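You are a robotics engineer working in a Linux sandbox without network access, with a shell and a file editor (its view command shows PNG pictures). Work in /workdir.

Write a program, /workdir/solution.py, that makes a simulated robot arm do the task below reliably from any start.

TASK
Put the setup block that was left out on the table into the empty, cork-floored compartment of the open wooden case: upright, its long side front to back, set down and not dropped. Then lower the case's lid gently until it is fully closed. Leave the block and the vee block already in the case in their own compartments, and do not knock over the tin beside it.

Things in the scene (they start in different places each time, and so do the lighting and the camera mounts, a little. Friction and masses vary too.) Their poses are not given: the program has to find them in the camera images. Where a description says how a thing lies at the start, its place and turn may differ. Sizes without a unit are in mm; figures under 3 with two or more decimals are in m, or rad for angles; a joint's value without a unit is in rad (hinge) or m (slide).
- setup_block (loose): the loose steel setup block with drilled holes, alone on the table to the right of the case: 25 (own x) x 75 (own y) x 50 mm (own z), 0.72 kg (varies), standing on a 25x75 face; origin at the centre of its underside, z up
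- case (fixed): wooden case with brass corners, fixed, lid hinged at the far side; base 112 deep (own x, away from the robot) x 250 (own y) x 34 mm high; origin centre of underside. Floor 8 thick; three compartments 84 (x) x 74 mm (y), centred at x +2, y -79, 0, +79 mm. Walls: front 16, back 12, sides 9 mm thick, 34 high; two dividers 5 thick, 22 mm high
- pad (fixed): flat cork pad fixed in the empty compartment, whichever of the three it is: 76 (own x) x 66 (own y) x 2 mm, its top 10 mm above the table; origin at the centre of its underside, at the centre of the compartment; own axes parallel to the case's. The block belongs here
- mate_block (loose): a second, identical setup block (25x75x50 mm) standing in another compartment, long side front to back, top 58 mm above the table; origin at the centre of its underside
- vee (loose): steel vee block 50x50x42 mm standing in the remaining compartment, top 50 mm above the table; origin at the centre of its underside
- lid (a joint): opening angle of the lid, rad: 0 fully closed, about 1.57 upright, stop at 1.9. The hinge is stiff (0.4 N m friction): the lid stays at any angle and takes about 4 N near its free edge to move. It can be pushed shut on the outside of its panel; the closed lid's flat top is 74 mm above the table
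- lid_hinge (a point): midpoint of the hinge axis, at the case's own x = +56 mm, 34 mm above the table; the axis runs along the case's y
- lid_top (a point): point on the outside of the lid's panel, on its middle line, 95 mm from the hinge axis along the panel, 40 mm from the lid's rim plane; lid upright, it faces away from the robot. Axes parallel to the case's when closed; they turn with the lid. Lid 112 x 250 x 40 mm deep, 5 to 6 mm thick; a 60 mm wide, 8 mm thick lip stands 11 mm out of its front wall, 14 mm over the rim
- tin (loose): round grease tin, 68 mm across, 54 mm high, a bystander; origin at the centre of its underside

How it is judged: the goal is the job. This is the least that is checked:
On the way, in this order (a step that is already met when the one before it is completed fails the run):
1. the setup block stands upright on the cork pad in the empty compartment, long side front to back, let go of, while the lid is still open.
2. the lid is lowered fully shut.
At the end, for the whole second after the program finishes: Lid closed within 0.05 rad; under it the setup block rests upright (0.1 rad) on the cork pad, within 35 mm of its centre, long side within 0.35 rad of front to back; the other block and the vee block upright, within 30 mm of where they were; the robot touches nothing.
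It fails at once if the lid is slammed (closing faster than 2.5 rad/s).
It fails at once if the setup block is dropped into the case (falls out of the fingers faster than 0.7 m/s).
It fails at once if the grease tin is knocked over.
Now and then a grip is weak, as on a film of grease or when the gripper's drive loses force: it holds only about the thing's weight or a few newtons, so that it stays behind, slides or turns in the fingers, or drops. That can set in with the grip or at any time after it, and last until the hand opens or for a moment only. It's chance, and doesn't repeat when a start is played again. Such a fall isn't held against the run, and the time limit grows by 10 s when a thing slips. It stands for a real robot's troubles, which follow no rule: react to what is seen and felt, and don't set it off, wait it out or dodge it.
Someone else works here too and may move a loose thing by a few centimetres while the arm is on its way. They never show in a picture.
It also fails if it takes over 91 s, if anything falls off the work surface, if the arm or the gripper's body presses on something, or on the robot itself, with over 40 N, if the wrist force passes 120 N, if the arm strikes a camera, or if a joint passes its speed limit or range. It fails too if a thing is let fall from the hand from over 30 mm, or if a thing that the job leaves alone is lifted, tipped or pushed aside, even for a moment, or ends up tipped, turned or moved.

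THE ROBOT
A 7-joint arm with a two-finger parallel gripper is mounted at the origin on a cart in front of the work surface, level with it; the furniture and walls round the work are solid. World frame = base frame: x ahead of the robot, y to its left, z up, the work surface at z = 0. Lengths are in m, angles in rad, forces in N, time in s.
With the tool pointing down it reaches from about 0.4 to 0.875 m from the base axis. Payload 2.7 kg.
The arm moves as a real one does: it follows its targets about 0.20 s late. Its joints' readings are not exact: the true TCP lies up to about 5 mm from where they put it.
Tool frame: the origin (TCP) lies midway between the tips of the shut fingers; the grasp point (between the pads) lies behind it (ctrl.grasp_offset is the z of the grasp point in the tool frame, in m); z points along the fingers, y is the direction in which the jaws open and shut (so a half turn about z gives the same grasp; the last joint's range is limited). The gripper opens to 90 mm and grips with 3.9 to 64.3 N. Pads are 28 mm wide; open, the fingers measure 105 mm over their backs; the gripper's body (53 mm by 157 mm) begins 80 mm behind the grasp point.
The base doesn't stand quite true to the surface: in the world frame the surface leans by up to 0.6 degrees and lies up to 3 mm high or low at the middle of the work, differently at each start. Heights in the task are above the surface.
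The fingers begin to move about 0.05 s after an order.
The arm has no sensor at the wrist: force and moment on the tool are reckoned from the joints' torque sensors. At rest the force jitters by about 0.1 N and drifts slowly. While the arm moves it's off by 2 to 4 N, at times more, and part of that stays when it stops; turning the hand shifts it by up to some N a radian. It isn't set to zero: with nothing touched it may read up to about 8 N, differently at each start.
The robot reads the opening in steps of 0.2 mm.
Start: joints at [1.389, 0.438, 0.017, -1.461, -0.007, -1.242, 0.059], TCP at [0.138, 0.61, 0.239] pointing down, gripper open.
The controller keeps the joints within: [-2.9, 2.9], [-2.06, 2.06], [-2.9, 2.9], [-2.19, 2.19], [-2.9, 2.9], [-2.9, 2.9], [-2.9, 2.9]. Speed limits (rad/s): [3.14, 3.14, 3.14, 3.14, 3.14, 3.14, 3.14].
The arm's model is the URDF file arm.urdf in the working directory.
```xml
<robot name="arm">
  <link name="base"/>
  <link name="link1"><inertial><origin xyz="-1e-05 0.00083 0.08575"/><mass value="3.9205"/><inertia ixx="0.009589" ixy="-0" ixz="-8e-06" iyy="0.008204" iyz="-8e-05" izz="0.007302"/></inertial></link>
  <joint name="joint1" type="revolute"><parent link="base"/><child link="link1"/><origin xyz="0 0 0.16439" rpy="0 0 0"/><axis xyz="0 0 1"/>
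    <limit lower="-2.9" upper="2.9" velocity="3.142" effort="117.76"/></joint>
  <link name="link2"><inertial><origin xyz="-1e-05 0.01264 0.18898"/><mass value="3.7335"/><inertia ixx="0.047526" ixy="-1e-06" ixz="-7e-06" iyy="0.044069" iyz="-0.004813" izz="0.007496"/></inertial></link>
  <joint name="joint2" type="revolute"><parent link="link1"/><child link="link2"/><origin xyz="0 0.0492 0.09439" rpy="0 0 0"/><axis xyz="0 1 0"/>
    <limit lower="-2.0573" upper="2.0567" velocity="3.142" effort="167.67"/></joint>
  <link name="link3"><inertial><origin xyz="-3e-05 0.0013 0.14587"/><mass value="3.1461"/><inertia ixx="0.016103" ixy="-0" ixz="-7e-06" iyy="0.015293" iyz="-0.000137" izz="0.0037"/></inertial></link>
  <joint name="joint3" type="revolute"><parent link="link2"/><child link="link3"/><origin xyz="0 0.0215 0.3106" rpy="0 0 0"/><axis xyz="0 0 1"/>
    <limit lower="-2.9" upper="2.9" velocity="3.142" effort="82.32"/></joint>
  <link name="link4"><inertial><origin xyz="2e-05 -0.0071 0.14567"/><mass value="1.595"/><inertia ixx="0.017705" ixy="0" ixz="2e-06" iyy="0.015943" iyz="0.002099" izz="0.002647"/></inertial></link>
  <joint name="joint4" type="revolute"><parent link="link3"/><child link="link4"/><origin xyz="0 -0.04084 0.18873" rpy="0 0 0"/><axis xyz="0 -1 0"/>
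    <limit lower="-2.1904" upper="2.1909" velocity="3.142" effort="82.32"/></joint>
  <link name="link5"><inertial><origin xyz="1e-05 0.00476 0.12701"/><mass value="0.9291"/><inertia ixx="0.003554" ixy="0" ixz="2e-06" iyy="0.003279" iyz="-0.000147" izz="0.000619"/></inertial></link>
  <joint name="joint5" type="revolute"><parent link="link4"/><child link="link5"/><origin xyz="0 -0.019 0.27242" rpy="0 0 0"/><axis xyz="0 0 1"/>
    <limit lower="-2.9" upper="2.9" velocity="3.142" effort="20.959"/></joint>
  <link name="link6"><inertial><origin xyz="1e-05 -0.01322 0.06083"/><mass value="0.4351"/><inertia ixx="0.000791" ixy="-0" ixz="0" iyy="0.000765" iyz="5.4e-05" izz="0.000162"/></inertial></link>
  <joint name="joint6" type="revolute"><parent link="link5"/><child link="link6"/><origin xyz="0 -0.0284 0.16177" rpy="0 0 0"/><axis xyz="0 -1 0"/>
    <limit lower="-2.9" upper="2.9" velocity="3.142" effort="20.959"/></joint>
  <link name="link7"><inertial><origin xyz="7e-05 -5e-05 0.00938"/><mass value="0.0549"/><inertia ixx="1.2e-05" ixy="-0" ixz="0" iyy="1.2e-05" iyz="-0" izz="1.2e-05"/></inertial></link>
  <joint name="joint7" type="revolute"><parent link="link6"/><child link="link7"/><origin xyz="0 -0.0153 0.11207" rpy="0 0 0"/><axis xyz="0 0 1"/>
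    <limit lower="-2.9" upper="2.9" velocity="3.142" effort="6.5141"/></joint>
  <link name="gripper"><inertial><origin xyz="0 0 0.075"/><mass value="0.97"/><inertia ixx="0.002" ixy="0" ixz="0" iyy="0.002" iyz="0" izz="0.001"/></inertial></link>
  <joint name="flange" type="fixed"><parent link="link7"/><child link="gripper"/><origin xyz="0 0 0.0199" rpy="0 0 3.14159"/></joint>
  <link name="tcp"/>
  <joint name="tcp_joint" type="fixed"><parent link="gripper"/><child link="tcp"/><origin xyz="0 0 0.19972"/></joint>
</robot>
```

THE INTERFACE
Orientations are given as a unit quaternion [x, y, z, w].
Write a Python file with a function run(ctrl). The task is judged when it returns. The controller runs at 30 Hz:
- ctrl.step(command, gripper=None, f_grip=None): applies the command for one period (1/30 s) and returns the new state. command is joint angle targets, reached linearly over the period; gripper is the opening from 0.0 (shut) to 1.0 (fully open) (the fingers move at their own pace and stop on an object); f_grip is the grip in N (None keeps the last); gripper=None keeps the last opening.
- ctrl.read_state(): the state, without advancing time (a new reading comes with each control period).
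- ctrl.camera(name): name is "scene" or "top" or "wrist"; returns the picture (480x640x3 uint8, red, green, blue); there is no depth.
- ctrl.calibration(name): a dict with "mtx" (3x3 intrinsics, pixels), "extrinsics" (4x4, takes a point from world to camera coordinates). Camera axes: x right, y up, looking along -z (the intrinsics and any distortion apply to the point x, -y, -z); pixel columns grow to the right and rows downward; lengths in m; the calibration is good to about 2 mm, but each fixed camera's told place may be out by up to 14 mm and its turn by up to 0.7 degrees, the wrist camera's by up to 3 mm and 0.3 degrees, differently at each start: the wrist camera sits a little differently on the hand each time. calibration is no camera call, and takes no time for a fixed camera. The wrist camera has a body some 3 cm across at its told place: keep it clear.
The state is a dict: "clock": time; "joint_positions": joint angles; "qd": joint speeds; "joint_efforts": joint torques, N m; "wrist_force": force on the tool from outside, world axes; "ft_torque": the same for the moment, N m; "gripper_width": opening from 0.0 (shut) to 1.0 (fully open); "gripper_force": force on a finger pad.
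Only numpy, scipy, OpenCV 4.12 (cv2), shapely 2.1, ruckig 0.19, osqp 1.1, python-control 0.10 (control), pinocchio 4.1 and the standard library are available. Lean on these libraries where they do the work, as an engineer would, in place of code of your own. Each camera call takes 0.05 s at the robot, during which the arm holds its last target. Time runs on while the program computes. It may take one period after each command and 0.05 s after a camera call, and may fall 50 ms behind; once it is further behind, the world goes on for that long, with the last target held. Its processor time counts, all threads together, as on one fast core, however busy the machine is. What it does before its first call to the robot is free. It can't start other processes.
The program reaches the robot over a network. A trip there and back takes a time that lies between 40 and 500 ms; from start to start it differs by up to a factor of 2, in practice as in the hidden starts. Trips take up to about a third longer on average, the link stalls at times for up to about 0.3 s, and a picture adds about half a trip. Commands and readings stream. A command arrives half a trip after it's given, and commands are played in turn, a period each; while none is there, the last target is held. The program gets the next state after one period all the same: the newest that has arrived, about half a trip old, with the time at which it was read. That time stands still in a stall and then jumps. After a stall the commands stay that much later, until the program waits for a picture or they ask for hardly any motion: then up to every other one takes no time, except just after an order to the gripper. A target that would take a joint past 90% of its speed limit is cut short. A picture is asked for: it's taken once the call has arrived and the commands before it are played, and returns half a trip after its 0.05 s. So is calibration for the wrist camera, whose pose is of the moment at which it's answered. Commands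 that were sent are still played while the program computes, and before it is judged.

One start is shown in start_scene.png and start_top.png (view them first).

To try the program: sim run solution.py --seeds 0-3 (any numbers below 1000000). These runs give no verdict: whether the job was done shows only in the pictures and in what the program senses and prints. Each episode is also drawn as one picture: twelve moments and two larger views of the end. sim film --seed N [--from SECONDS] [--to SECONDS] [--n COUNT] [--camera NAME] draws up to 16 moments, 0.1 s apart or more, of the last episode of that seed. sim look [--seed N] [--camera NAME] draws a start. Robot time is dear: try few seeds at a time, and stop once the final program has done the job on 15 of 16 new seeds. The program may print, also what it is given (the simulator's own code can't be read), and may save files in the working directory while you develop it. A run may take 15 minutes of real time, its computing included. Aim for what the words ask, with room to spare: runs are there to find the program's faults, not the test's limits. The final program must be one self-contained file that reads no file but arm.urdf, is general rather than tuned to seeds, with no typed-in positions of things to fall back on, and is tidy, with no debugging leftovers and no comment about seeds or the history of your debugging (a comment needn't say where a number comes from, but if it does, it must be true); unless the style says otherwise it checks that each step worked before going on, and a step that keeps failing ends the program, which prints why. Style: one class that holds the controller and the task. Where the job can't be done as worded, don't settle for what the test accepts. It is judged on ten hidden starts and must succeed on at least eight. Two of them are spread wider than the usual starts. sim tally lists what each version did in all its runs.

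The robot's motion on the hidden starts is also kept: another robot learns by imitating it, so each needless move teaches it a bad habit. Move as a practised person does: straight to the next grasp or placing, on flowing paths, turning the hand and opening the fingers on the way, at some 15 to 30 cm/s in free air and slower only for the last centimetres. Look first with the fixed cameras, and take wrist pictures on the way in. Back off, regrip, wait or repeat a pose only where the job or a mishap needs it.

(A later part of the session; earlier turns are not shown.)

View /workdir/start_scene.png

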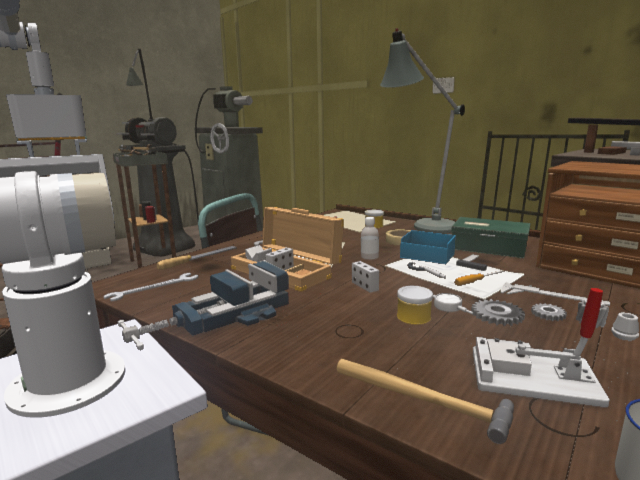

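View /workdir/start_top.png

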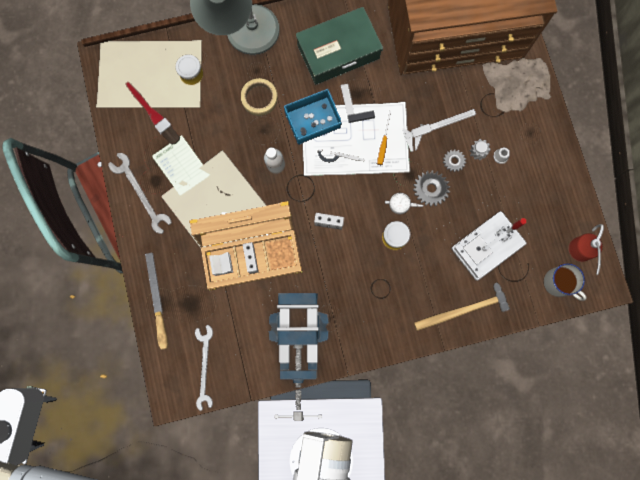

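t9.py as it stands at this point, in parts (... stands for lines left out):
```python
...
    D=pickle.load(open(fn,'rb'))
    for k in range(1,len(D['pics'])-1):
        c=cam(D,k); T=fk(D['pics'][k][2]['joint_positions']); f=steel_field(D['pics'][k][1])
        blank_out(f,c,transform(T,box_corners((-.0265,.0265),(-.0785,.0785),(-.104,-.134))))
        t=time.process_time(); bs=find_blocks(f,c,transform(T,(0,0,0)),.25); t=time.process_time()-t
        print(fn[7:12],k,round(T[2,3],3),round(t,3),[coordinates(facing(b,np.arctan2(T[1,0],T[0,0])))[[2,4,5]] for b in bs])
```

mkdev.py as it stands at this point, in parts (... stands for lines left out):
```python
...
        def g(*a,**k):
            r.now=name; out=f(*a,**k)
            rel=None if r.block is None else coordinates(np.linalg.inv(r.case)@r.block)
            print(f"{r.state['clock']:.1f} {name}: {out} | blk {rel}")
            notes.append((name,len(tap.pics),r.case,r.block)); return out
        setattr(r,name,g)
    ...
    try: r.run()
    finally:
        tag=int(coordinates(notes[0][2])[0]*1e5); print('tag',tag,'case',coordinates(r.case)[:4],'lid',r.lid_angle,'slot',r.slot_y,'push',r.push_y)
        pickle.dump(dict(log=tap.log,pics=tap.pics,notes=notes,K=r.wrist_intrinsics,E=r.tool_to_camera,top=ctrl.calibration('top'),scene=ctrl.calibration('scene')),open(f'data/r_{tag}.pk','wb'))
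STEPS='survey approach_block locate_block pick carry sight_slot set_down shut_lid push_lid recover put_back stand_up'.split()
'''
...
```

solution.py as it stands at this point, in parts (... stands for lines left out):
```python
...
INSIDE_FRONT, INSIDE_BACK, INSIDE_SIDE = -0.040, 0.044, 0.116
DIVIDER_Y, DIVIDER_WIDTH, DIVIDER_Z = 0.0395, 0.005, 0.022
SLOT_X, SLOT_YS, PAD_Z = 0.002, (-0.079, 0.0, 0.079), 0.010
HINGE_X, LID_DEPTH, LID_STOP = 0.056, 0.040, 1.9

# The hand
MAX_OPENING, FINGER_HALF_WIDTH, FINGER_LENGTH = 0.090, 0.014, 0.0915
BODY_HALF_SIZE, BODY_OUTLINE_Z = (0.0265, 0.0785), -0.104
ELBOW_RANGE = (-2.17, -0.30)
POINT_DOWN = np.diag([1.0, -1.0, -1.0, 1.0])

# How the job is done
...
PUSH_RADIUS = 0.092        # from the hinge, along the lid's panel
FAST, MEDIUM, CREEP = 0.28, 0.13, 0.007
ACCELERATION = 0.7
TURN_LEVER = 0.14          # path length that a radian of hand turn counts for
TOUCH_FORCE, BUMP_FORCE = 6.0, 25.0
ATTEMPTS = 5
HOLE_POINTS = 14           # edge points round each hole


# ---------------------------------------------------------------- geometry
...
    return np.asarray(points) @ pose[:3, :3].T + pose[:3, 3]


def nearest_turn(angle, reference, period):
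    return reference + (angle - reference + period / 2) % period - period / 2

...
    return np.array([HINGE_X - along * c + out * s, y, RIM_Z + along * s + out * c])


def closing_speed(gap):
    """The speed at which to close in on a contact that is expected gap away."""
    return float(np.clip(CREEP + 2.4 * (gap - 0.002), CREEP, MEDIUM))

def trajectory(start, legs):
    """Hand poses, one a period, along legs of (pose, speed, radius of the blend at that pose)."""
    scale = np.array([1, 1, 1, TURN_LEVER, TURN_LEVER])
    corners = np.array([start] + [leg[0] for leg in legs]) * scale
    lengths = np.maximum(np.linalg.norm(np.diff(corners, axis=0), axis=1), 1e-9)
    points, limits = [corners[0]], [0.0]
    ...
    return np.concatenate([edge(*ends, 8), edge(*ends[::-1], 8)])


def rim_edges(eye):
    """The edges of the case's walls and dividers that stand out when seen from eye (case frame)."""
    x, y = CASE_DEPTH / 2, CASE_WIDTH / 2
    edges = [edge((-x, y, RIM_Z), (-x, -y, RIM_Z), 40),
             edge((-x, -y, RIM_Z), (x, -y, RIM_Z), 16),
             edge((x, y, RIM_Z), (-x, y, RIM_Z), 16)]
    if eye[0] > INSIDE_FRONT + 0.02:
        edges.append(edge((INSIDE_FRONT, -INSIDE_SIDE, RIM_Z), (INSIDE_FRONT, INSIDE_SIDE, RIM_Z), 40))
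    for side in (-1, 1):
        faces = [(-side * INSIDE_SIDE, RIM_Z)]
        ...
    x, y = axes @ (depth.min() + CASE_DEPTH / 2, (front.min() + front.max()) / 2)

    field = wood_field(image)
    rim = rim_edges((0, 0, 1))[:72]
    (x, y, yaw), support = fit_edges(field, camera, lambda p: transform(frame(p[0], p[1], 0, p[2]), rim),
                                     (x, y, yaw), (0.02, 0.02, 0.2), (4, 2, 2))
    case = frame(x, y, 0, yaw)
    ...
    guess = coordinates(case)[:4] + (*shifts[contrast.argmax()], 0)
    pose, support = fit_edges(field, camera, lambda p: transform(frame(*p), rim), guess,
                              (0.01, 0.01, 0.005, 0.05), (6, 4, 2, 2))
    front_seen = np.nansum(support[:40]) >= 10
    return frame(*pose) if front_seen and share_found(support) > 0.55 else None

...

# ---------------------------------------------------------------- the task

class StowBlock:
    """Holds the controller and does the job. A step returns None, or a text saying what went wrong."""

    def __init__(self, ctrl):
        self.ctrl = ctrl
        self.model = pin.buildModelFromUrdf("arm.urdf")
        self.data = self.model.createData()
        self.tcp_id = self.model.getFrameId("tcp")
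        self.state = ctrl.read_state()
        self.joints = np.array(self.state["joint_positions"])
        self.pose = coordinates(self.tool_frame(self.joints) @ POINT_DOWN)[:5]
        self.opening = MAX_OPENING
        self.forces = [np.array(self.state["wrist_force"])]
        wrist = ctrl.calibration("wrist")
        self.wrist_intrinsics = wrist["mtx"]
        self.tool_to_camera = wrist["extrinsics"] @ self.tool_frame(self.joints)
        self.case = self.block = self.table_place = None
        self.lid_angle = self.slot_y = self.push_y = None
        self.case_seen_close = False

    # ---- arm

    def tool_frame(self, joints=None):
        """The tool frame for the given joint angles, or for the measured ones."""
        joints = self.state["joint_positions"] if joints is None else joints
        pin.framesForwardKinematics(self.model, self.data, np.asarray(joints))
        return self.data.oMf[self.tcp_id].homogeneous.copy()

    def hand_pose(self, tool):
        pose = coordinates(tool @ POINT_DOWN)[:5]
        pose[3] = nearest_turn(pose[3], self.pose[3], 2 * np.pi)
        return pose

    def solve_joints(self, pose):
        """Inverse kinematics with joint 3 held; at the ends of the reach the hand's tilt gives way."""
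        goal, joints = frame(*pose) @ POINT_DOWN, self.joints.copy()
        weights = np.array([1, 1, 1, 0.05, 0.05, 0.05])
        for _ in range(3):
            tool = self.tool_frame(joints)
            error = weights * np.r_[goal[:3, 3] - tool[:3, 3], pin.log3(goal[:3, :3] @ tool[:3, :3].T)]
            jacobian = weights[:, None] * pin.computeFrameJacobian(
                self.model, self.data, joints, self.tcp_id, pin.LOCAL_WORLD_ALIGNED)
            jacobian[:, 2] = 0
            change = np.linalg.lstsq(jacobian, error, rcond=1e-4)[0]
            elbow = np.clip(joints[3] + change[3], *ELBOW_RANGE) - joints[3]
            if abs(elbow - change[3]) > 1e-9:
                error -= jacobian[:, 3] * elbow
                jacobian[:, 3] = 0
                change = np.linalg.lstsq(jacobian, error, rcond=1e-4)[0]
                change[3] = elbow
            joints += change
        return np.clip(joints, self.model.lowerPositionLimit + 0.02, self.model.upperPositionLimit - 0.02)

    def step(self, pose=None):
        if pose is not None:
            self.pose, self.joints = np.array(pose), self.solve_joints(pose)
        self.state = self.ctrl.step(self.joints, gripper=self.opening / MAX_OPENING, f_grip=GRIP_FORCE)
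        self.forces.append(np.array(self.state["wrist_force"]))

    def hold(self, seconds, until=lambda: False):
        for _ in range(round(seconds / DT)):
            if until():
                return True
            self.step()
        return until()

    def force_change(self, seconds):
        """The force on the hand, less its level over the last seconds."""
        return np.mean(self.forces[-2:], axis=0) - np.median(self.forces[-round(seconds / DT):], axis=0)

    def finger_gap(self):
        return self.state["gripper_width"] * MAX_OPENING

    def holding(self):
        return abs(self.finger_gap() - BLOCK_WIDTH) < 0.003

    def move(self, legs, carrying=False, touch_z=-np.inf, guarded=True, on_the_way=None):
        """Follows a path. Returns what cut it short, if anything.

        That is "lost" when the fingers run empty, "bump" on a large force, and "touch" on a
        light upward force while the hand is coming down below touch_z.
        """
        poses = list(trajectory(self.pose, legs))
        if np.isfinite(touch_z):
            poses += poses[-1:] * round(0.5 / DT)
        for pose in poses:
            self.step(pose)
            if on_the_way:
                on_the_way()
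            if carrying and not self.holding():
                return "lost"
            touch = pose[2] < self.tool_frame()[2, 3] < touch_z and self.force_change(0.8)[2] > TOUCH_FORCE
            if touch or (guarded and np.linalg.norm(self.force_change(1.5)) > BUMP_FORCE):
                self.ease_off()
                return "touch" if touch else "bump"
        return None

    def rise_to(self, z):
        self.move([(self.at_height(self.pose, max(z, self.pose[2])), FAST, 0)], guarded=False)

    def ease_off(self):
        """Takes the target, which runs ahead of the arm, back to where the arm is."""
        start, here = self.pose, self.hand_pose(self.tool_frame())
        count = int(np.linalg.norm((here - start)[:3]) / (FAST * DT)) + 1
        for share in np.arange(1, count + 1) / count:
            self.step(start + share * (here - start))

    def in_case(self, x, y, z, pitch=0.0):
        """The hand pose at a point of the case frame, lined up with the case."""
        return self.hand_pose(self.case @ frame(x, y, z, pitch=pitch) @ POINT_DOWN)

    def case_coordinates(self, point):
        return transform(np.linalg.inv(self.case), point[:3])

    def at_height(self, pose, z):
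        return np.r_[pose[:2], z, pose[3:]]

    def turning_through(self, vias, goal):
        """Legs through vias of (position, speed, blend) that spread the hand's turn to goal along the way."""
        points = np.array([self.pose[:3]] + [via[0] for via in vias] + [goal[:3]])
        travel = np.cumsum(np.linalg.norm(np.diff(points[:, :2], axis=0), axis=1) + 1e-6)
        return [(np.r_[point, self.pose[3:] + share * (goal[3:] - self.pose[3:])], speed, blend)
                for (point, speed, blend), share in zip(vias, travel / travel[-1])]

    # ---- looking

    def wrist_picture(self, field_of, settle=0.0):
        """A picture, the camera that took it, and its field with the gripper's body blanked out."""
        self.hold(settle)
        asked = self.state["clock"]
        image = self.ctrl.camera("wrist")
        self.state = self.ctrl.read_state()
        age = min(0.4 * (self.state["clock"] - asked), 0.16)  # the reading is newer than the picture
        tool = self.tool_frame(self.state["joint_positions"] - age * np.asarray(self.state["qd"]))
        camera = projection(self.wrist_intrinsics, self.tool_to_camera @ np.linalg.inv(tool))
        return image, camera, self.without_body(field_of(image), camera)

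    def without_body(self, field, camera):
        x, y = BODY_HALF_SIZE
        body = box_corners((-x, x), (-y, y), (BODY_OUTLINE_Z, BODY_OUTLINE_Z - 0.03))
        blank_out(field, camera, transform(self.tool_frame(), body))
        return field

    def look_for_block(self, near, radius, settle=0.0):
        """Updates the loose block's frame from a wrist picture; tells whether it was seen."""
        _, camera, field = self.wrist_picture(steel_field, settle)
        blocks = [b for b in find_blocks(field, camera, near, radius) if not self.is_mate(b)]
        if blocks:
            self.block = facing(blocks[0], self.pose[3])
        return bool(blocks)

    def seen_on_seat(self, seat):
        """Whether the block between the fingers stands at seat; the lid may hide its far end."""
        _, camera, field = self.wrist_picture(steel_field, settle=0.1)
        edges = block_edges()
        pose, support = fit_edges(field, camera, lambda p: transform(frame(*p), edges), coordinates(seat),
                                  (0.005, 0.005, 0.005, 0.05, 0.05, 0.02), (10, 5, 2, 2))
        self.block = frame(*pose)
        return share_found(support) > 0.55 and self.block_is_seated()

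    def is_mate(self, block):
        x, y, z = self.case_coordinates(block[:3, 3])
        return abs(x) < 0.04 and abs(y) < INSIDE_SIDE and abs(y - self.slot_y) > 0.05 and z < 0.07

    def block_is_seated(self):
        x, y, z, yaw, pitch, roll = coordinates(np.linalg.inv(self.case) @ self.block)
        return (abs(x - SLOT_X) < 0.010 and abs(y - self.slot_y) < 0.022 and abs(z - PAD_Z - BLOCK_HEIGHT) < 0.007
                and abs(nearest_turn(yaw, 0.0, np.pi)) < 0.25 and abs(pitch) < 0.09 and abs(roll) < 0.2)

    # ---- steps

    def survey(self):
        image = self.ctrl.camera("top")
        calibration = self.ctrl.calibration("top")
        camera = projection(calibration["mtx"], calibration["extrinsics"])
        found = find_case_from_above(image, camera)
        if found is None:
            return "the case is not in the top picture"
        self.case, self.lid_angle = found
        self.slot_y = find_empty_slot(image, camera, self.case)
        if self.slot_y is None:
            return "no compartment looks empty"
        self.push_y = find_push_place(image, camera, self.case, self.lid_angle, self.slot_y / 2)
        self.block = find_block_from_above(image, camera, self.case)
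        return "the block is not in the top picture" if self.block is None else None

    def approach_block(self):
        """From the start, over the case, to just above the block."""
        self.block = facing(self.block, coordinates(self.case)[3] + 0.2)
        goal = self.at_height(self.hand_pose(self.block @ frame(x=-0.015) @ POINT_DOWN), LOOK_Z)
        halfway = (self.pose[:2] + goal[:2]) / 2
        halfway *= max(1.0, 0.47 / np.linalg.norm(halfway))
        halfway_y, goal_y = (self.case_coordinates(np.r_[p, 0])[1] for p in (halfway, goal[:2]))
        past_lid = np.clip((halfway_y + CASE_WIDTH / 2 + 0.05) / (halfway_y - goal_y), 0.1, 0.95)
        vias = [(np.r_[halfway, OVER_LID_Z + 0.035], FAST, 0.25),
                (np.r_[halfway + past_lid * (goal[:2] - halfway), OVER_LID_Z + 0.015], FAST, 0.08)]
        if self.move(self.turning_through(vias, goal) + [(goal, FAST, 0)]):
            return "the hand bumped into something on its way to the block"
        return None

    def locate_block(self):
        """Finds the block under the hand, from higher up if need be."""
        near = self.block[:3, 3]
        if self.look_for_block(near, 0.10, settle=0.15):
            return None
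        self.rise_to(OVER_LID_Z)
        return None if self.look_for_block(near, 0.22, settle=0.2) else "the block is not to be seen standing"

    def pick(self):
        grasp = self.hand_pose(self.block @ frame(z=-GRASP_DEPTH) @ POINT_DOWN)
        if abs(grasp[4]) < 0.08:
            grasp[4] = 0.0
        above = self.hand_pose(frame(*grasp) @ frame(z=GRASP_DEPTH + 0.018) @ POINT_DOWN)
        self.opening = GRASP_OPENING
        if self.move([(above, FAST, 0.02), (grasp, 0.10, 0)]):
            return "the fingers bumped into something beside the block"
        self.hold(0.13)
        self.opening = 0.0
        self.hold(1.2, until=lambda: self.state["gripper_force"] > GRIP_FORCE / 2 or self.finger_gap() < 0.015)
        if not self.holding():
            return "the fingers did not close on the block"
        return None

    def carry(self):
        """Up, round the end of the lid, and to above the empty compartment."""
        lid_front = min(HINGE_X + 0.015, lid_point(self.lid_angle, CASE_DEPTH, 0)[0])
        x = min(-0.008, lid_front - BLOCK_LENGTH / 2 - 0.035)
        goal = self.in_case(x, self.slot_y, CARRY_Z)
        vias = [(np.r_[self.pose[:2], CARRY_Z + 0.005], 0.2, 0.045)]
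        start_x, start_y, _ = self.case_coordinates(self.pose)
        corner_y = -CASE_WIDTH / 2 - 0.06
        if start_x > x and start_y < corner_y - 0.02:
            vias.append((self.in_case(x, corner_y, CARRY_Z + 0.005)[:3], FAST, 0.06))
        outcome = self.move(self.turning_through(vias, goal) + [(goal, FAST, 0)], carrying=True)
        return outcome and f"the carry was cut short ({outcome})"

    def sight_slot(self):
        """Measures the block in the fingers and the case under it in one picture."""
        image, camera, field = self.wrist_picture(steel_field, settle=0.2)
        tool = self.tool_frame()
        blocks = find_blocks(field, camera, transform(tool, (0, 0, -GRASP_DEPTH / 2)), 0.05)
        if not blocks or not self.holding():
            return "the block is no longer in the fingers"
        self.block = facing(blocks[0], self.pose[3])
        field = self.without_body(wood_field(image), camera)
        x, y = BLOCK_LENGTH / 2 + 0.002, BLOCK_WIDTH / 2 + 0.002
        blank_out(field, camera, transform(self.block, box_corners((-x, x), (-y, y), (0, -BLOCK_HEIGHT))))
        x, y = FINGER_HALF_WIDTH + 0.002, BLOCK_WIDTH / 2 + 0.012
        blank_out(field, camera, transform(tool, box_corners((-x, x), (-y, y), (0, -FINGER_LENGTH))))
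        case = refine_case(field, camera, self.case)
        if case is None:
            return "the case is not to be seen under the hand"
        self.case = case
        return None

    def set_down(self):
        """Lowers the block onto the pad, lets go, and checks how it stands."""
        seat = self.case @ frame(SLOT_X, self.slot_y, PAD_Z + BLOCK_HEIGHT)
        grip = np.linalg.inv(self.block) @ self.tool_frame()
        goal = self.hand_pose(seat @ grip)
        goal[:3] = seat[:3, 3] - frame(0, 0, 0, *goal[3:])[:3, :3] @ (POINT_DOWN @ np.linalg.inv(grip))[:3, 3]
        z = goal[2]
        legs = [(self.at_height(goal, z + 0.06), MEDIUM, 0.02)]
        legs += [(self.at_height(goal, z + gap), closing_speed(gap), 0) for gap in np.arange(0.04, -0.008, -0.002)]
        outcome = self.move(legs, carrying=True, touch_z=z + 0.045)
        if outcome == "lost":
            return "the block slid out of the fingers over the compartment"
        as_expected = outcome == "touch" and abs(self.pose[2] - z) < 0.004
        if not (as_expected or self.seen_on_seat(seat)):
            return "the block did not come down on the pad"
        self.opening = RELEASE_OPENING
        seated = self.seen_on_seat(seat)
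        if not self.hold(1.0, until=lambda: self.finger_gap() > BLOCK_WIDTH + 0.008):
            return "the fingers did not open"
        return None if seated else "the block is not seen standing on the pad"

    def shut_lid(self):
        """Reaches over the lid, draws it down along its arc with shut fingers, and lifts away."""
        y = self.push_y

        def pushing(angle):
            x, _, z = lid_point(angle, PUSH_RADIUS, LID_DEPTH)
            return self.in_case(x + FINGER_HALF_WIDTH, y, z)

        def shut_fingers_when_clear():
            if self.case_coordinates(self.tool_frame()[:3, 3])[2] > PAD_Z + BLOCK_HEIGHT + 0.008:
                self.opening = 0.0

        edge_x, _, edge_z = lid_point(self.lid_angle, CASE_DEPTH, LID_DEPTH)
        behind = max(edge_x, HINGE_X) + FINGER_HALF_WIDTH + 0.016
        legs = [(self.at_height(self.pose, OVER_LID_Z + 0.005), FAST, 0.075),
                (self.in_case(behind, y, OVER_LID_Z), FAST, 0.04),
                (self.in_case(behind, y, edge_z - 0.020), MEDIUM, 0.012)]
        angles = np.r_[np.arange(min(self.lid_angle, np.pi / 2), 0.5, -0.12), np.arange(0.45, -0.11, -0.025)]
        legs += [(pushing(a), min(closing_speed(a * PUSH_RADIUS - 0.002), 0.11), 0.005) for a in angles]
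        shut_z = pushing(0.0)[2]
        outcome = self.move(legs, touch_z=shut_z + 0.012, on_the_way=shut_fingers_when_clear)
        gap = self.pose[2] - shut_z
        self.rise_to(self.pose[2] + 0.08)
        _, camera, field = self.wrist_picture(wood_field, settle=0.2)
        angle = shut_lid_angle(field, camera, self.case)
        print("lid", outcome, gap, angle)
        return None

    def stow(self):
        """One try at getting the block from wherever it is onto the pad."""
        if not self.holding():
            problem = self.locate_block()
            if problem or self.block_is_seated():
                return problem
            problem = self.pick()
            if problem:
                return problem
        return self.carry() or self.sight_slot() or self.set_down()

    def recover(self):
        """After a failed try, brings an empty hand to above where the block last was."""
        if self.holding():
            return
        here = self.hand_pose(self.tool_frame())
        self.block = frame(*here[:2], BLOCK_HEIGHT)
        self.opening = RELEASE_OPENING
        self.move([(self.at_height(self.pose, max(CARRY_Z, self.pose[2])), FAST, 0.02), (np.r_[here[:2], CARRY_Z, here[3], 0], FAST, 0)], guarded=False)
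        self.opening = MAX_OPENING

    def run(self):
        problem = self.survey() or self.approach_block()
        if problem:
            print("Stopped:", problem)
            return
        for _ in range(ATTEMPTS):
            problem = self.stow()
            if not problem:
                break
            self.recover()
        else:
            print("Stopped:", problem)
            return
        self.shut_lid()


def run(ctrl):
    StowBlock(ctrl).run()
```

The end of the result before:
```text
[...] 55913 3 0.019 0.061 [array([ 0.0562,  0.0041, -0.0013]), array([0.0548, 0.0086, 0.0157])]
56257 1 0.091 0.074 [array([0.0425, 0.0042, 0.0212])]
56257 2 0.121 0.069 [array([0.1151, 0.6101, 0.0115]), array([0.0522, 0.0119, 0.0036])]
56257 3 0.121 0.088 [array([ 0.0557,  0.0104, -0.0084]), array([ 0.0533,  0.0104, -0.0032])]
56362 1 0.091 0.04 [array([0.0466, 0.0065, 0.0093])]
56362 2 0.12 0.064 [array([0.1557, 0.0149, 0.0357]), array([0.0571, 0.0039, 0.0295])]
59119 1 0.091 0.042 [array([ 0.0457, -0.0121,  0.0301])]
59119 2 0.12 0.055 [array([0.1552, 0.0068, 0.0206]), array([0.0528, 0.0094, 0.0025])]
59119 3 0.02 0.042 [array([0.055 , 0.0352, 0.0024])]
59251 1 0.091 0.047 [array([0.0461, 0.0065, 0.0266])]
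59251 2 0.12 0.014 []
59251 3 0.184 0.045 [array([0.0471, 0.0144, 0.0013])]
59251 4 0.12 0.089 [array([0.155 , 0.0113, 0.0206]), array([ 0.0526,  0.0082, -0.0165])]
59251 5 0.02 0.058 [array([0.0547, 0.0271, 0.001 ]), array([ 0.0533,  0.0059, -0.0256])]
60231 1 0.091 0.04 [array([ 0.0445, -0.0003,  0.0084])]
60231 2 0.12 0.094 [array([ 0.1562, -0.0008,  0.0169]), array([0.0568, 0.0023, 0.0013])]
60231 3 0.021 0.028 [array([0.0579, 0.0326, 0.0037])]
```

```bash
cd /workdir; python - <<'E'
exec(open('ed.py').read())
R('''MAX_OPENING, FINGER_HALF_WIDTH, FINGER_LENGTH = 0.090, 0.014, 0.0915
BODY_HALF_SIZE, BODY_OUTLINE_Z = (0.0265, 0.0785), -0.104
''','''MAX_OPENING = 0.090
FINGER_HALF_WIDTH, FINGER_THICKNESS, FINGER_LENGTH = 0.014, 0.009, 0.0915
BODY_HALF_SIZE = (0.0265, 0.0785)
BODY_OUTLINE_Z = -0.104    # where the body's outline lies in wrist pictures, in the tool frame
CAMERA_RADIUS = 0.018
''')
R("HINGE_X, LID_DEPTH, LID_STOP = 0.056, 0.040, 1.9","HINGE_X, LID_DEPTH, LIP_REACH, LID_STOP = 0.056, 0.040, 0.123, 1.9")
R("ELBOW_RANGE = (-2.17, -0.30)","ELBOW_RANGE = (-2.17, -0.30)\nLEAST_WRIST_BEND = 0.25    # keeps joint 6 away from the wrist's singularity")
R('''def closing_speed''','''def box_distance(points, low, high):
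    """The least distance from points to a box; negative inside it."""
    beyond = np.maximum(np.asarray(low) - points, points - np.asarray(high))
    return (np.linalg.norm(np.maximum(beyond, 0), axis=1) + np.minimum(beyond.max(axis=1), 0)).min()


def case_clearance(points, lid_angle, slot_y):
    """The least distance from points (case frame) to the case, its lid and what is stored in it."""
    x, y = CASE_DEPTH / 2, CASE_WIDTH / 2
    boxes = [((-x, -y, 0), (INSIDE_FRONT, y, RIM_Z)), ((INSIDE_BACK, -y, 0), (x, y, RIM_Z)),
             ((-x, -y, 0), (x, -INSIDE_SIDE, RIM_Z)), ((-x, INSIDE_SIDE, 0), (x, y, RIM_Z))]
    boxes += [((-x, at - DIVIDER_WIDTH / 2, 0), (x, at + DIVIDER_WIDTH / 2, DIVIDER_Z))
              for at in (-DIVIDER_Y, DIVIDER_Y)]
    boxes += [((INSIDE_FRONT, at - 0.028, 0), (INSIDE_BACK, at + 0.028, PAD_Z + BLOCK_HEIGHT))
              for at in SLOT_YS if at != slot_y]
    on_lid = transform(np.linalg.inv(frame(HINGE_X, 0, RIM_Z, pitch=lid_angle)), points)
    return min(box_distance(on_lid, (-LIP_REACH, -y, 0), (0, y, LID_DEPTH)),
               *(box_distance(points, *box) for box in boxes))


def closing_speed''')
s=s.replace("box_corners","grid")
R('''def grid(xs, ys, zs):
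''','''def grid(xs, ys, zs):
    """All points with these coordinates; with two of each, the corners of a box."""
''')
R("    rim = rim_edges((0, 0, 1))[:72]\n","    rim = outer_rim_edges()\n")
between("def rim_edges","    if eye[0] > INSIDE_FRONT",'''def outer_rim_edges():
    """The outer edges of the case's front wall, then of its side walls."""
    x, y = CASE_DEPTH / 2, CASE_WIDTH / 2
    return outline(np.roll(rectangle(-x, x, -y, y, RIM_Z), 1, axis=0), (FRONT_POINTS, 16, 0, 16))


def rim_edges(eye):
    """The edges of the case's walls and dividers that stand out when seen from eye (case frame)."""
    edges = [outer_rim_edges()]
''')
R("(INSIDE_FRONT, INSIDE_SIDE, RIM_Z), 40))","(INSIDE_FRONT, INSIDE_SIDE, RIM_Z), FRONT_POINTS))")
R("support[:40]) >= 10","support[:FRONT_POINTS]) >= FRONT_POINTS / 4")
R("HOLE_POINTS = 14           # edge points round each hole\n","\n# Edge points round each hole of a block and along the front of the case\nHOLE_POINTS, FRONT_POINTS = 14, 40\n")
R("ATTEMPTS = 5\n","SHUT_ANGLE = 0.035\nSTOW_ATTEMPTS, LID_ATTEMPTS = 5, 3\n")
s=s[:s.index("class StowBlock")]+'''class StowBlock:
    """Holds the controller and does the job. A step returns None, or a text saying what went wrong."""

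    def __init__(self, ctrl):
        self.ctrl = ctrl
        self.model = pin.buildModelFromUrdf("arm.urdf")
        self.data = self.model.createData()
        self.tcp_id = self.model.getFrameId("tcp")
        self.state = ctrl.read_state()
        self.forces = [np.array(self.state["wrist_force"])]
        # The current targets
        self.joints = np.array(self.state["joint_positions"])
        self.pose = coordinates(self.tool_frame() @ POINT_DOWN)[:5]
        self.opening = MAX_OPENING
        # The wrist camera
        wrist = ctrl.calibration("wrist")
        self.wrist_intrinsics = wrist["mtx"]
        self.tool_to_camera = wrist["extrinsics"] @ self.tool_frame()
        # What has been seen
        self.case = self.lid_angle = self.slot_y = self.push_y = None
        self.case_seen_close = False
        self.block = None
        self.block_in_hand = None
        self.table_place = None

    # ---- kinematics

    def tool_frame(self, joints=None):
        """The tool frame for the given joint angles, or for the measured ones."""
        joints = self.state["joint_positions"] if joints is None else joints
        pin.framesForwardKinematics(self.model, self.data, np.asarray(joints))
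        return self.data.oMf[self.tcp_id].homogeneous.copy()

    def hand_pose(self, hand):
        """The pose of a frame whose z axis points up the fingers."""
        pose = coordinates(hand)[:5]
        pose[3] = nearest_turn(pose[3], np.arctan2(pose[1], pose[0]), 2 * np.pi)
        return pose

    def measured_pose(self):
        return self.hand_pose(self.tool_frame() @ POINT_DOWN)

    def solve_joints(self, pose, start):
        """Inverse kinematics with joint 3 held; at the ends of the reach the hand's tilt gives way."""
        goal, joints = frame(*pose) @ POINT_DOWN, start.copy()
        weights = np.array([1, 1, 1, 0.05, 0.05, 0.05])
        for _ in range(3):
            tool = self.tool_frame(joints)
            error = weights * np.r_[goal[:3, 3] - tool[:3, 3], pin.log3(goal[:3, :3] @ tool[:3, :3].T)]
            jacobian = weights[:, None] * pin.computeFrameJacobian(
                self.model, self.data, joints, self.tcp_id, pin.LOCAL_WORLD_ALIGNED)
            jacobian[:, 2] = 0
            change = np.linalg.lstsq(jacobian, error, rcond=1e-4)[0]
            elbow = np.clip(joints[3] + change[3], *ELBOW_RANGE) - joints[3]
            if abs(elbow - change[3]) > 1e-9:
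                error -= jacobian[:, 3] * elbow
                jacobian[:, 3] = 0
                change = np.linalg.lstsq(jacobian, error, rcond=1e-4)[0]
                change[3] = elbow
            joints += change
        return np.clip(joints, self.model.lowerPositionLimit + 0.02, self.model.upperPositionLimit - 0.02)

    def reachable(self, pose, tilt_tolerance):
        joints = self.joints
        for share in np.linspace(0.125, 1, 8):
            joints = self.solve_joints(self.pose + share * (pose - self.pose), joints)
        miss = coordinates(np.linalg.inv(frame(*pose)) @ self.tool_frame(joints) @ POINT_DOWN)
        return (np.linalg.norm(miss[:3]) < 0.003 and np.linalg.norm(miss[3:]) < tilt_tolerance
                and joints[5] < -LEAST_WRIST_BEND)

    def clearance(self, pose, opening):
        """The room between the case and the fingers, the gripper's body and the wrist camera."""
        to_case = np.linalg.inv(self.case) @ frame(*pose) @ POINT_DOWN
        x, y = BODY_HALF_SIZE
        sides = np.outer((-1, 1), (opening / 2, opening / 2 + FINGER_THICKNESS)).ravel()
        fingers = grid(np.linspace(-1, 1, 4) * FINGER_HALF_WIDTH, sides, np.linspace(0, -FINGER_LENGTH, 10))
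        body = grid((-x, 0, x), np.linspace(-y, y, 9), -FINGER_LENGTH - np.linspace(0, 0.08, 5))
        camera = np.linalg.inv(self.tool_to_camera)[None, :3, 3]
        return min(case_clearance(transform(to_case, np.r_[fingers, body]), self.lid_angle, self.slot_y),
                   case_clearance(transform(to_case, camera), self.lid_angle, self.slot_y) - CAMERA_RADIUS)

    def in_case(self, x, y, z):
        """The hand pose at a point of the case frame, lined up with the case."""
        return self.hand_pose(self.case @ frame(x, y, z))

    def case_coordinates(self, point):
        return transform(np.linalg.inv(self.case), point[:3])

    def placing_pose(self, place):
        """The hand pose that puts the block, as it lies in the fingers, at the frame place."""
        pose = self.hand_pose(place @ np.linalg.inv(self.block_in_hand))
        pose[:3] += place[:3, 3] - (frame(*pose) @ self.block_in_hand)[:3, 3]
        return pose

    def seat(self):
        """The block's frame when it stands on the middle of the pad."""
        return self.case @ frame(SLOT_X, self.slot_y, PAD_Z + BLOCK_HEIGHT)

    # ---- moving and feeling

    def step(self, pose=None):
        if pose is not None:
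            self.pose, self.joints = np.array(pose), self.solve_joints(pose, self.joints)
        self.state = self.ctrl.step(self.joints, gripper=self.opening / MAX_OPENING, f_grip=GRIP_FORCE)
        self.forces.append(np.array(self.state["wrist_force"]))

    def hold(self, seconds, until=lambda: False):
        for _ in range(round(seconds / DT)):
            if until():
                return True
            self.step()
        return until()

    def force_change(self, seconds):
        """The force on the hand, less its level over the last seconds."""
        return np.mean(self.forces[-2:], axis=0) - np.median(self.forces[-round(seconds / DT):], axis=0)

    def finger_gap(self):
        return self.state["gripper_width"] * MAX_OPENING

    def holding(self):
        return self.opening == 0.0 and abs(self.finger_gap() - BLOCK_WIDTH) < 0.003

    def move(self, legs, carrying=False, touch_z=-np.inf, guarded=True, on_the_way=None):
        """Follows a path. Returns what cut it short, if anything.

        That is "lost" when the fingers run empty, "bump" on a large force, and "touch" on a
        light upward force while the hand is coming down below touch_z.
        """
        poses = list(trajectory(self.pose, legs))
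        if np.isfinite(touch_z):
            poses += poses[-1:] * round(0.5 / DT)
        for pose in poses:
            self.step(pose)
            if on_the_way:
                on_the_way()
            if carrying and not self.holding():
                return "lost"
            touch = pose[2] < self.tool_frame()[2, 3] < touch_z and self.force_change(0.8)[2] > TOUCH_FORCE
            if touch or (guarded and np.linalg.norm(self.force_change(1.5)) > BUMP_FORCE):
                self.ease_off()
                return "touch" if touch else "bump"
        return None

    def ease_off(self):
        """Takes the target, which runs ahead of the arm, back to where the arm is."""
        start, here = self.pose, self.measured_pose()
        count = int(np.linalg.norm((here - start) * POSE_SCALE) / (FAST * DT)) + 1
        for share in np.arange(1, count + 1) / count:
            self.step(start + share * (here - start))

    def rise_to(self, z):
        if z > self.pose[2]:
            self.move([(at_height(self.pose, z), FAST, 0)], guarded=False)

    def legs_to(self, goal, vias):
        """Legs through vias of (position, speed, blend) that spread the hand's turn to goal along the way."""
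        points = np.array([self.pose[:3]] + [via[0] for via in vias] + [goal[:3]])
        travel = np.cumsum(np.linalg.norm(np.diff(points[:, :2], axis=0), axis=1)) + 1e-6
        turn = goal[3:] - self.pose[3:]
        return [(np.r_[point, self.pose[3:] + share * turn], speed, blend)
                for (point, speed, blend), share in zip(vias, travel / (travel[-1] + 0.01))] + [(goal, FAST, 0)]

    def transfer(self, goal):
        """Lifts the block and carries it to goal, round the end of the lid if that is in the way."""
        z = max(CARRY_Z + 0.005, self.pose[2])
        vias = [(np.r_[self.pose[:2], z], 0.2, 0.045)]
        outer, inner = sorted((self.case_coordinates(p) for p in (self.pose, goal)), key=lambda p: p[1])
        corner_y = -CASE_WIDTH / 2 - 0.06
        if outer[0] > inner[0] and outer[1] < corner_y < inner[1]:
            vias.append((transform(self.case, (inner[0], corner_y, z)), FAST, 0.06))
        outcome = self.move(self.legs_to(goal, vias), carrying=True)
        return {"lost": "the block slid out of the fingers", "bump": "the block bumped into something"}.get(outcome)

    def lower(self, goal):
        """Lowers the block until it is felt to rest; tells whether that was at the height of goal."""
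        z = goal[2]
        legs = [(at_height(goal, z + 0.06), MEDIUM, 0.02)]
        legs += [(at_height(goal, z + gap), closing_speed(gap), 0) for gap in np.arange(0.04, -0.008, -0.002)]
        return self.move(legs, carrying=True, touch_z=z + 0.045) == "touch" and abs(self.pose[2] - z) < 0.004

    def fingers_opened(self):
        return self.hold(1.0, until=lambda: self.finger_gap() > BLOCK_WIDTH + 0.008)

    # ---- looking

    def wrist_picture(self, settle):
        """A wrist picture and its camera, after the arm has had settle seconds to catch up."""
        self.hold(settle)
        asked = self.state["clock"]
        image = self.ctrl.camera("wrist")
        self.state = self.ctrl.read_state()
        age = min(0.4 * (self.state["clock"] - asked), 0.16)  # the reading is newer than the picture
        tool = self.tool_frame(self.state["joint_positions"] - age * np.asarray(self.state["qd"]))
        return image, projection(self.wrist_intrinsics, self.tool_to_camera @ np.linalg.inv(tool))

    def tool_seen_by(self, camera):
        """The tool frame at the moment of a wrist picture."""
        world_to_camera = np.r_[np.linalg.solve(self.wrist_intrinsics, camera), [[0, 0, 0, 1]]]
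        return np.linalg.inv(POINT_DOWN @ world_to_camera) @ self.tool_to_camera

    def without_body(self, field, camera):
        x, y = BODY_HALF_SIZE
        body = grid((-x, x), (-y, y), (BODY_OUTLINE_Z, BODY_OUTLINE_Z - 0.03))
        blank_out(field, camera, transform(self.tool_seen_by(camera), body))
        return field

    def update_case(self, image, camera, hidden=()):
        """Corrects the case's frame from a wrist picture, without the hidden boxes; tells whether it was seen."""
        field = self.without_body(wood_field(image), camera)
        for corners in hidden:
            blank_out(field, camera, corners)
        case = refine_case(field, camera, self.case)
        if case is not None:
            self.case, self.case_seen_close = case, True
        return case is not None

    def update_block(self, image, camera, near, radius):
        """Takes the block seen nearest to a point as the loose one; tells whether there was one."""
        found = find_blocks(self.without_body(steel_field(image), camera), camera, near, radius)
        found = [block for block in found if not self.is_mate(block)]
        if found:
            self.block = facing(found[0], self.pose[3])
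        return bool(found)

    def is_mate(self, block):
        x, y, z = self.case_coordinates(block[:3, 3])
        return abs(x) < 0.04 and abs(y) < INSIDE_SIDE and abs(y - self.slot_y) > 0.05 and z < 0.07

    def block_is_seated(self):
        x, y, z, yaw, pitch, roll = coordinates(np.linalg.inv(self.seat()) @ self.block)
        return (abs(x) < 0.010 and abs(y) < 0.022 and abs(z) < 0.007
                and abs(nearest_turn(yaw, 0.0, np.pi)) < 0.25 and abs(pitch) < 0.09 and abs(roll) < 0.2)

    def seen_on_seat(self):
        """Whether the block between the fingers stands on the pad; the lid may hide its far end."""
        image, camera = self.wrist_picture(settle=0.1)
        self.block, share = fit_block(self.without_body(steel_field(image), camera), camera, coordinates(self.seat()),
                                      (0.005, 0.005, 0.005, 0.05, 0.05, 0.02), (10, 5, 2, 2))
        return share > 0.5 and self.block_is_seated()

    # ---- steps

    def survey(self):
        """Finds the case, its empty compartment, its lid and the block with the top camera."""
        image = self.ctrl.camera("top")
        calibration = self.ctrl.calibration("top")
        camera = projection(calibration["mtx"], calibration["extrinsics"])
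        found = find_case_from_above(image, camera)
        if found is None:
            return "the case is not in the top picture"
        self.case, self.lid_angle = found
        self.slot_y = find_empty_slot(image, camera, self.case)
        if self.slot_y is None:
            return "no compartment looks empty"
        self.push_y = find_push_place(image, camera, self.case, self.lid_angle, self.slot_y / 2)
        self.block = find_block_from_above(image, camera, self.case)
        return "the block is not in the top picture" if self.block is None else None

    def approach_block(self):
        """From the start, over the case, to just above the block."""
        self.block = facing(self.block, coordinates(self.case)[3] + 0.2)
        goal = at_height(self.hand_pose(self.block @ frame(x=-0.015)), LOOK_Z)
        halfway = (self.pose[:2] + goal[:2]) / 2
        halfway *= max(1.0, 0.47 / np.linalg.norm(halfway))
        halfway_y, goal_y = (self.case_coordinates(np.r_[p, 0])[1] for p in (halfway, goal[:2]))
        past_lid = np.clip((halfway_y + CASE_WIDTH / 2 + 0.07) / (halfway_y - goal_y), 0.1, 0.95)
        vias = [(np.r_[halfway, OVER_LID_Z + 0.035], FAST, 0.25),
                (np.r_[halfway + past_lid * (goal[:2] - halfway), OVER_LID_Z + 0.015], FAST, 0.08)]
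        return "the hand bumped into something on its way" if self.move(self.legs_to(goal, vias)) else None

    def locate_block(self):
        """Finds the block under the hand: from close by if the hand is low, else in a wide view."""
        near = self.block[:3, 3]
        if self.pose[2] < CARRY_Z and self.update_block(*self.wrist_picture(settle=0.15), near, 0.10):
            return None
        self.rise_to(OVER_LID_Z)
        image, camera = self.wrist_picture(settle=0.25)
        self.update_case(image, camera)
        return None if self.update_block(image, camera, near, 0.25) else "the block is not to be seen standing"

    def choose_grasp(self):
        """A hand pose and an opening that grip the block across its width, about its centre, or None."""
        centre = transform(self.block, (0, 0, -BLOCK_HEIGHT / 2))
        options = []
        for rank, (higher, turn, opening) in enumerate(itertools.product(
                (0.0, 0.012), (0.0, np.pi), (GRASP_OPENING, RELEASE_OPENING))):
            z = centre[2] + BLOCK_HEIGHT / 2 - GRASP_DEPTH + higher
            pose = self.hand_pose(frame(*centre[:2], z, coordinates(self.block)[3] + turn))
            if self.reachable(pose, tilt_tolerance=0.12):
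                room = self.clearance(pose, opening)
                if room > 0.003 or (rank == 0 and not self.case_seen_close and room > -0.01):
                    return pose, opening
                options.append((room, -rank, pose, opening))
        room, _, pose, opening = max(options, default=(-np.inf, 0, None, None))
        return (pose, opening) if room > (0.0 if self.case_seen_close else -0.03) else None

    def pick(self):
        grasp = self.choose_grasp()
        if grasp is None:
            return "the hand has no room to grip the block"
        pose, self.opening = grasp
        if self.table_place is None:
            self.table_place = frame(*coordinates(self.block)[:4])
        above = at_height(pose, max(pose[2] + GRASP_DEPTH + 0.018, self.pose[2] - 0.025))
        if self.move([(above, FAST, 0.02), (at_height(pose, pose[2] + GRASP_DEPTH), 0.2, 0), (pose, 0.10, 0)]):
            return "the fingers bumped into something beside the block"
        self.hold(0.13)
        self.opening = 0.0
        firm = self.hold(1.0, until=lambda: self.state["gripper_force"] > GRIP_FORCE / 2)
        if not (firm and self.holding()):
            self.opening = grasp[1]
            self.fingers_opened()
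            return "the fingers did not close firmly on the block"
        return None

    def carry(self):
        """To above the empty compartment, with room between the block and the lid."""
        lid_front = min(HINGE_X + 0.015, lid_point(self.lid_angle, CASE_DEPTH, 0)[0])
        x = min(-0.008, lid_front - BLOCK_LENGTH / 2 - 0.035)
        return self.transfer(self.in_case(x, self.slot_y, CARRY_Z))

    def sight_slot(self):
        """Measures the block in the fingers and the case under it in one picture."""
        image, camera = self.wrist_picture(settle=0.2)
        tool = self.tool_seen_by(camera)
        self.block_in_hand = None
        if not (self.holding() and self.update_block(image, camera, transform(tool, (0, 0, -0.015)), 0.045)):
            return "the block is not to be seen in the fingers"
        self.block_in_hand = np.linalg.inv(tool @ POINT_DOWN) @ self.block
        x, y = BLOCK_LENGTH / 2 + 0.002, BLOCK_WIDTH / 2 + 0.002
        block = transform(self.block, grid((-x, x), (-y, y), (0, -BLOCK_HEIGHT)))
        x, y = FINGER_HALF_WIDTH + 0.002, y + FINGER_THICKNESS
        fingers = transform(tool, grid((-x, x), (-y, y), (0, -FINGER_LENGTH)))
        if self.update_case(image, camera, (block, fingers)):
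            return None
        self.move([(self.in_case(-0.04, 0.0, OVER_LID_Z), FAST, 0)], carrying=True)
        self.update_case(*self.wrist_picture(settle=0.25))
        return "the case was not to be seen under the hand"

    def set_down(self):
        """Lowers the block onto the pad, lets go, and checks how it stands."""
        goal = self.placing_pose(self.seat())
        upright_hand = abs(goal[4]) < 0.05
        if not (upright_hand or self.reachable(goal, 0.03) and self.clearance(goal, RELEASE_OPENING) > 0.004):
            return self.put_back() or "the block had turned in the fingers and was put back"
        as_expected = self.lower(goal)
        if not self.holding():
            return "the block slid out of the fingers over the compartment"
        if not (as_expected or self.seen_on_seat()):
            return "the block did not come down on the pad"
        self.opening = RELEASE_OPENING
        seated = self.seen_on_seat()
        if not self.fingers_opened():
            return "the fingers did not open"
        return None if seated else "the block is not seen standing on the pad"

    def put_back(self):
        """Stands a block that has turned in the fingers where it was found, to grip it afresh."""
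        goals = [self.placing_pose(self.table_place @ frame(yaw=turn)) for turn in (0, np.pi)]
        goals = [g for g in goals if self.reachable(g, 0.05) and self.clearance(g, RELEASE_OPENING) > 0.01]
        if not goals:
            return "the block has turned too far in the fingers"
        problem = self.transfer(at_height(goals[0], CARRY_Z))
        if problem:
            return problem
        self.lower(goals[0])
        if self.pose[2] < goals[0][2] + 0.025:
            self.opening = RELEASE_OPENING
            self.fingers_opened()
        return None

    def stow(self):
        """One try at getting the block from wherever it is onto the pad."""
        if not self.holding():
            problem = self.locate_block()
            if problem or self.block_is_seated():
                return problem
            problem = self.pick()
            if problem:
                return problem
        return self.carry() or self.sight_slot() or self.set_down()

    def recover(self):
        """After a failed try, takes an empty hand up to a wide view of where the block last was."""
        if self.holding():
            return
        here = self.measured_pose()
        self.block = frame(*here[:2], BLOCK_HEIGHT)
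        if self.opening == 0.0:
            self.opening = RELEASE_OPENING
        view = self.hand_pose(frame(*here[:2], OVER_LID_Z, here[3]) @ frame(x=-0.02))
        self.move([(at_height(self.pose, max(OVER_LID_Z - 0.02, self.pose[2])), FAST, 0.04), (view, FAST, 0)],
                  guarded=False)

    def shut_lid(self):
        """Reaches over the lid, draws it down along its arc with shut fingers, lifts away and checks it."""
        def pushing(angle):
            x, _, z = lid_point(angle, PUSH_RADIUS, LID_DEPTH)
            return self.in_case(x + FINGER_HALF_WIDTH, self.push_y, z)

        def shut_fingers_when_clear():
            if self.case_coordinates(self.measured_pose())[2] > PAD_Z + BLOCK_HEIGHT + 0.008:
                self.opening = 0.0

        legs = []
        if self.lid_angle > 0.5:
            edge_x, _, edge_z = lid_point(max(self.lid_angle, np.pi / 2), CASE_DEPTH, LID_DEPTH)
            behind = edge_x + FINGER_HALF_WIDTH + 0.016
            legs = [(at_height(self.pose, OVER_LID_Z + 0.005), FAST, 0.075),
                    (self.in_case(behind, self.push_y, OVER_LID_Z), FAST, 0.04),
                    (self.in_case(behind, self.push_y, edge_z - 0.020), MEDIUM, 0.012)]
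            legs += [(pushing(angle), 0.11, 0.005) for angle in np.arange(np.pi / 2, 0.55, -0.12)]
        legs += [(pushing(angle), min(closing_speed(angle * PUSH_RADIUS - 0.002), 0.11), 0.005)
                 for angle in np.arange(0.5, -0.11, -0.025)]
        shut_z = pushing(0.0)[2]
        outcome = self.move(legs, touch_z=shut_z + 0.012, on_the_way=shut_fingers_when_clear)
        felt_shut = outcome == "touch" and self.pose[2] < shut_z + 0.008
        self.rise_to(self.pose[2] + 0.08)

        image, camera = self.wrist_picture(settle=0.2)
        angle = shut_lid_angle(self.without_body(wood_field(image), camera), camera, self.case)
        if angle is None:
            return None if felt_shut else "the lid is neither felt nor seen to be shut"
        self.lid_angle = angle
        return None if angle < SHUT_ANGLE else f"the lid stands open by {angle:.2f} rad"

    def persist(self, step, attempts, between=lambda: None):
        for attempt in range(attempts):
            if attempt:
                between()
            problem = step()
            if problem is None:
                break
            print(f"Try {attempt + 1} failed: {problem}")
        return problem

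    def run(self):
        problem = (self.persist(self.survey, 2) or self.approach_block()
                   or self.persist(self.stow, STOW_ATTEMPTS, between=self.recover)
                   or self.persist(self.shut_lid, LID_ATTEMPTS))
        print(f"Stopped: {problem}" if problem else "Done: the block is on the pad and the lid is shut")


def run(ctrl):
    StowBlock(ctrl).run()
'''
R('''    scale = np.array([1, 1, 1, TURN_LEVER, TURN_LEVER])
''','')
s=s.replace("* scale","* POSE_SCALE").replace("/ scale","/ POSE_SCALE")
R("TURN_LEVER = 0.14          # path length that a radian of hand turn counts for","POSE_SCALE = np.array([1, 1, 1, 0.14, 0.25])  # path length that a unit of each pose coordinate counts for")
R('''def nearest_turn''','''def at_height(pose, z):
    return np.r_[pose[:2], z, pose[3:]]


def nearest_turn''')
save()
E
sed -i 's/box_corners/grid/' t9.py
python - <<'E'
s=open('/workdir/mkdev.py').read()
s=s.replace("notes=[]\n","notes=[]; topcal=ctrl.calibration('top'); scenecal=ctrl.calibration('scene')\n").replace("top=ctrl.calibration('top'),scene=ctrl.calibration('scene')","top=topcal,scene=scenecal")
s=s.replace("""print(f"{r.state['clock']:.1f} {name}: {out} | blk {rel}")""","""print(f"{r.state['clock']:.1f} {name}: {out} | "+(f"blk {rel}" if name!='shut_lid' else f"angle {r.lid_angle:.3f}"))""")
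open('/workdir/mkdev.py','w').write(s)
E
python mkdev.py drop.txt; sim run dev.py --seeds 11-14 | grep -v "survey\|approach_b\|pick: None\|drawn"
```

```text
seed 11: stopped at 12.78 s: the force at the wrist passed 120 N (12.78 s, 0.11 s of it while the program computed)
  peaks (forces smoothed over 0.04 s; joint_speed as a share of its limit): {'wrist_N': 122.47, 'joint_speed': 0.63}
  printed:
    drop at 25
    5.1 locate_block: None | blk [ 0.0779 -0.3902  0.0418  1.5395  0.0046  0.0293]
    8.3 carry: the block slid out of the fingers | blk [ 0.0779 -0.3902  0.0418  1.5395  0.0046  0.0293]
    Try 1 failed: the block slid out of the fingers
    9.6 recover: None | blk [ 0.061  -0.3467  0.05    0.2411 -0.      0.    ]
    10.2 locate_block: None | blk [ 0.0188 -0.2973  0.0219 -0.1783 -0.067  -0.0072]
    tag 55744 case [ 0.5574  0.1466  0.     -0.2411] lid 1.6400000000000003 slot -0.079 push -0.039999999999999994
seed 12: ran (22.36 s, 0.07 s of it while the program computed)
  peaks (forces smoothed over 0.04 s; joint_speed as a share of its limit): {'wrist_N': 24.26, 'joint_speed': 0.28}
  printed:
    drop at 65
    5.4 locate_block: None | blk [ 0.0927 -0.5615  0.0485  0.6154  0.003   0.0122]
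    10.3 carry: None | blk [ 0.0927 -0.5615  0.0485  0.6154  0.003   0.0122]
    10.9 sight_slot: None | blk [-0.0078  0.011   0.1578 -0.0076  0.0118  0.0159]
    14.1 set_down: None | blk [0.002  0.0009 0.0608 0.0021 0.0168 0.0006]
    20.9 shut_lid: None | angle -0.009
    Done: the block is on the pad and the lid is shut
    tag 51962 case [ 0.5186  0.2572 -0.0032 -0.1598] lid -0.009216346191968955 slot 0.0 push 0.0
seed 13: ran (16.16 s, 0.07 s of it while the program computed)
  peaks (forces smoothed over 0.04 s; joint_speed as a share of its limit): {'wrist_N': 9.01, 'joint_speed': 0.18}; upsets: ['setup_block was moved 32 mm at 4.0 s']
  printed:
    drop at 25
    5.1 locate_block: None | blk [ 0.0169 -0.3878  0.0457 -0.3537  0.0087  0.0027]
    9.6 carry: None | blk [ 0.0169 -0.3878  0.0457 -0.3537  0.0087  0.0027]
    10.3 sight_slot: None | blk [ 0.0047  0.015   0.159  -0.0126  0.0101  0.0118]
    13.1 set_down: None | blk [ 0.0004 -0.0008  0.0628  0.0022  0.0191  0.0005]
    14.7 shut_lid: None | angle 1.600
    Done: the block is on the pad and the lid is shut
    tag 57483 case [ 0.5533  0.1989 -0.0031 -0.1168] lid 1.6000000000000003 slot 0.0 push 0.0
seed 14: stopped at 12.07 s: the force at the wrist passed 120 N (12.07 s, 0.17 s of it while the program computed)
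  peaks (forces smoothed over 0.04 s; joint_speed as a share of its limit): {'wrist_N': 121.96, 'joint_speed': 0.45}
  printed:
    drop at 45
    4.7 locate_block: None | blk [ 0.0802 -0.318   0.0458  1.5351  0.0038  0.0179]
    8.3 carry: the block slid out of the fingers | blk [ 0.0802 -0.318   0.0458  1.5351  0.0038  0.0179]
    Try 1 failed: the block slid out of the fingers
    9.5 recover: None | blk [-0.0056 -0.1568  0.05   -0.1865  0.      0.    ]
    10.1 locate_block: None | blk [-0.0159 -0.178   0.0226  0.325   0.0574 -0.0013]
    tag 49191 case [ 0.495   0.1638 -0.0041  0.184 ] lid 1.6200000000000003 slot 0.079 push 0.04000000000000001
4 run
```

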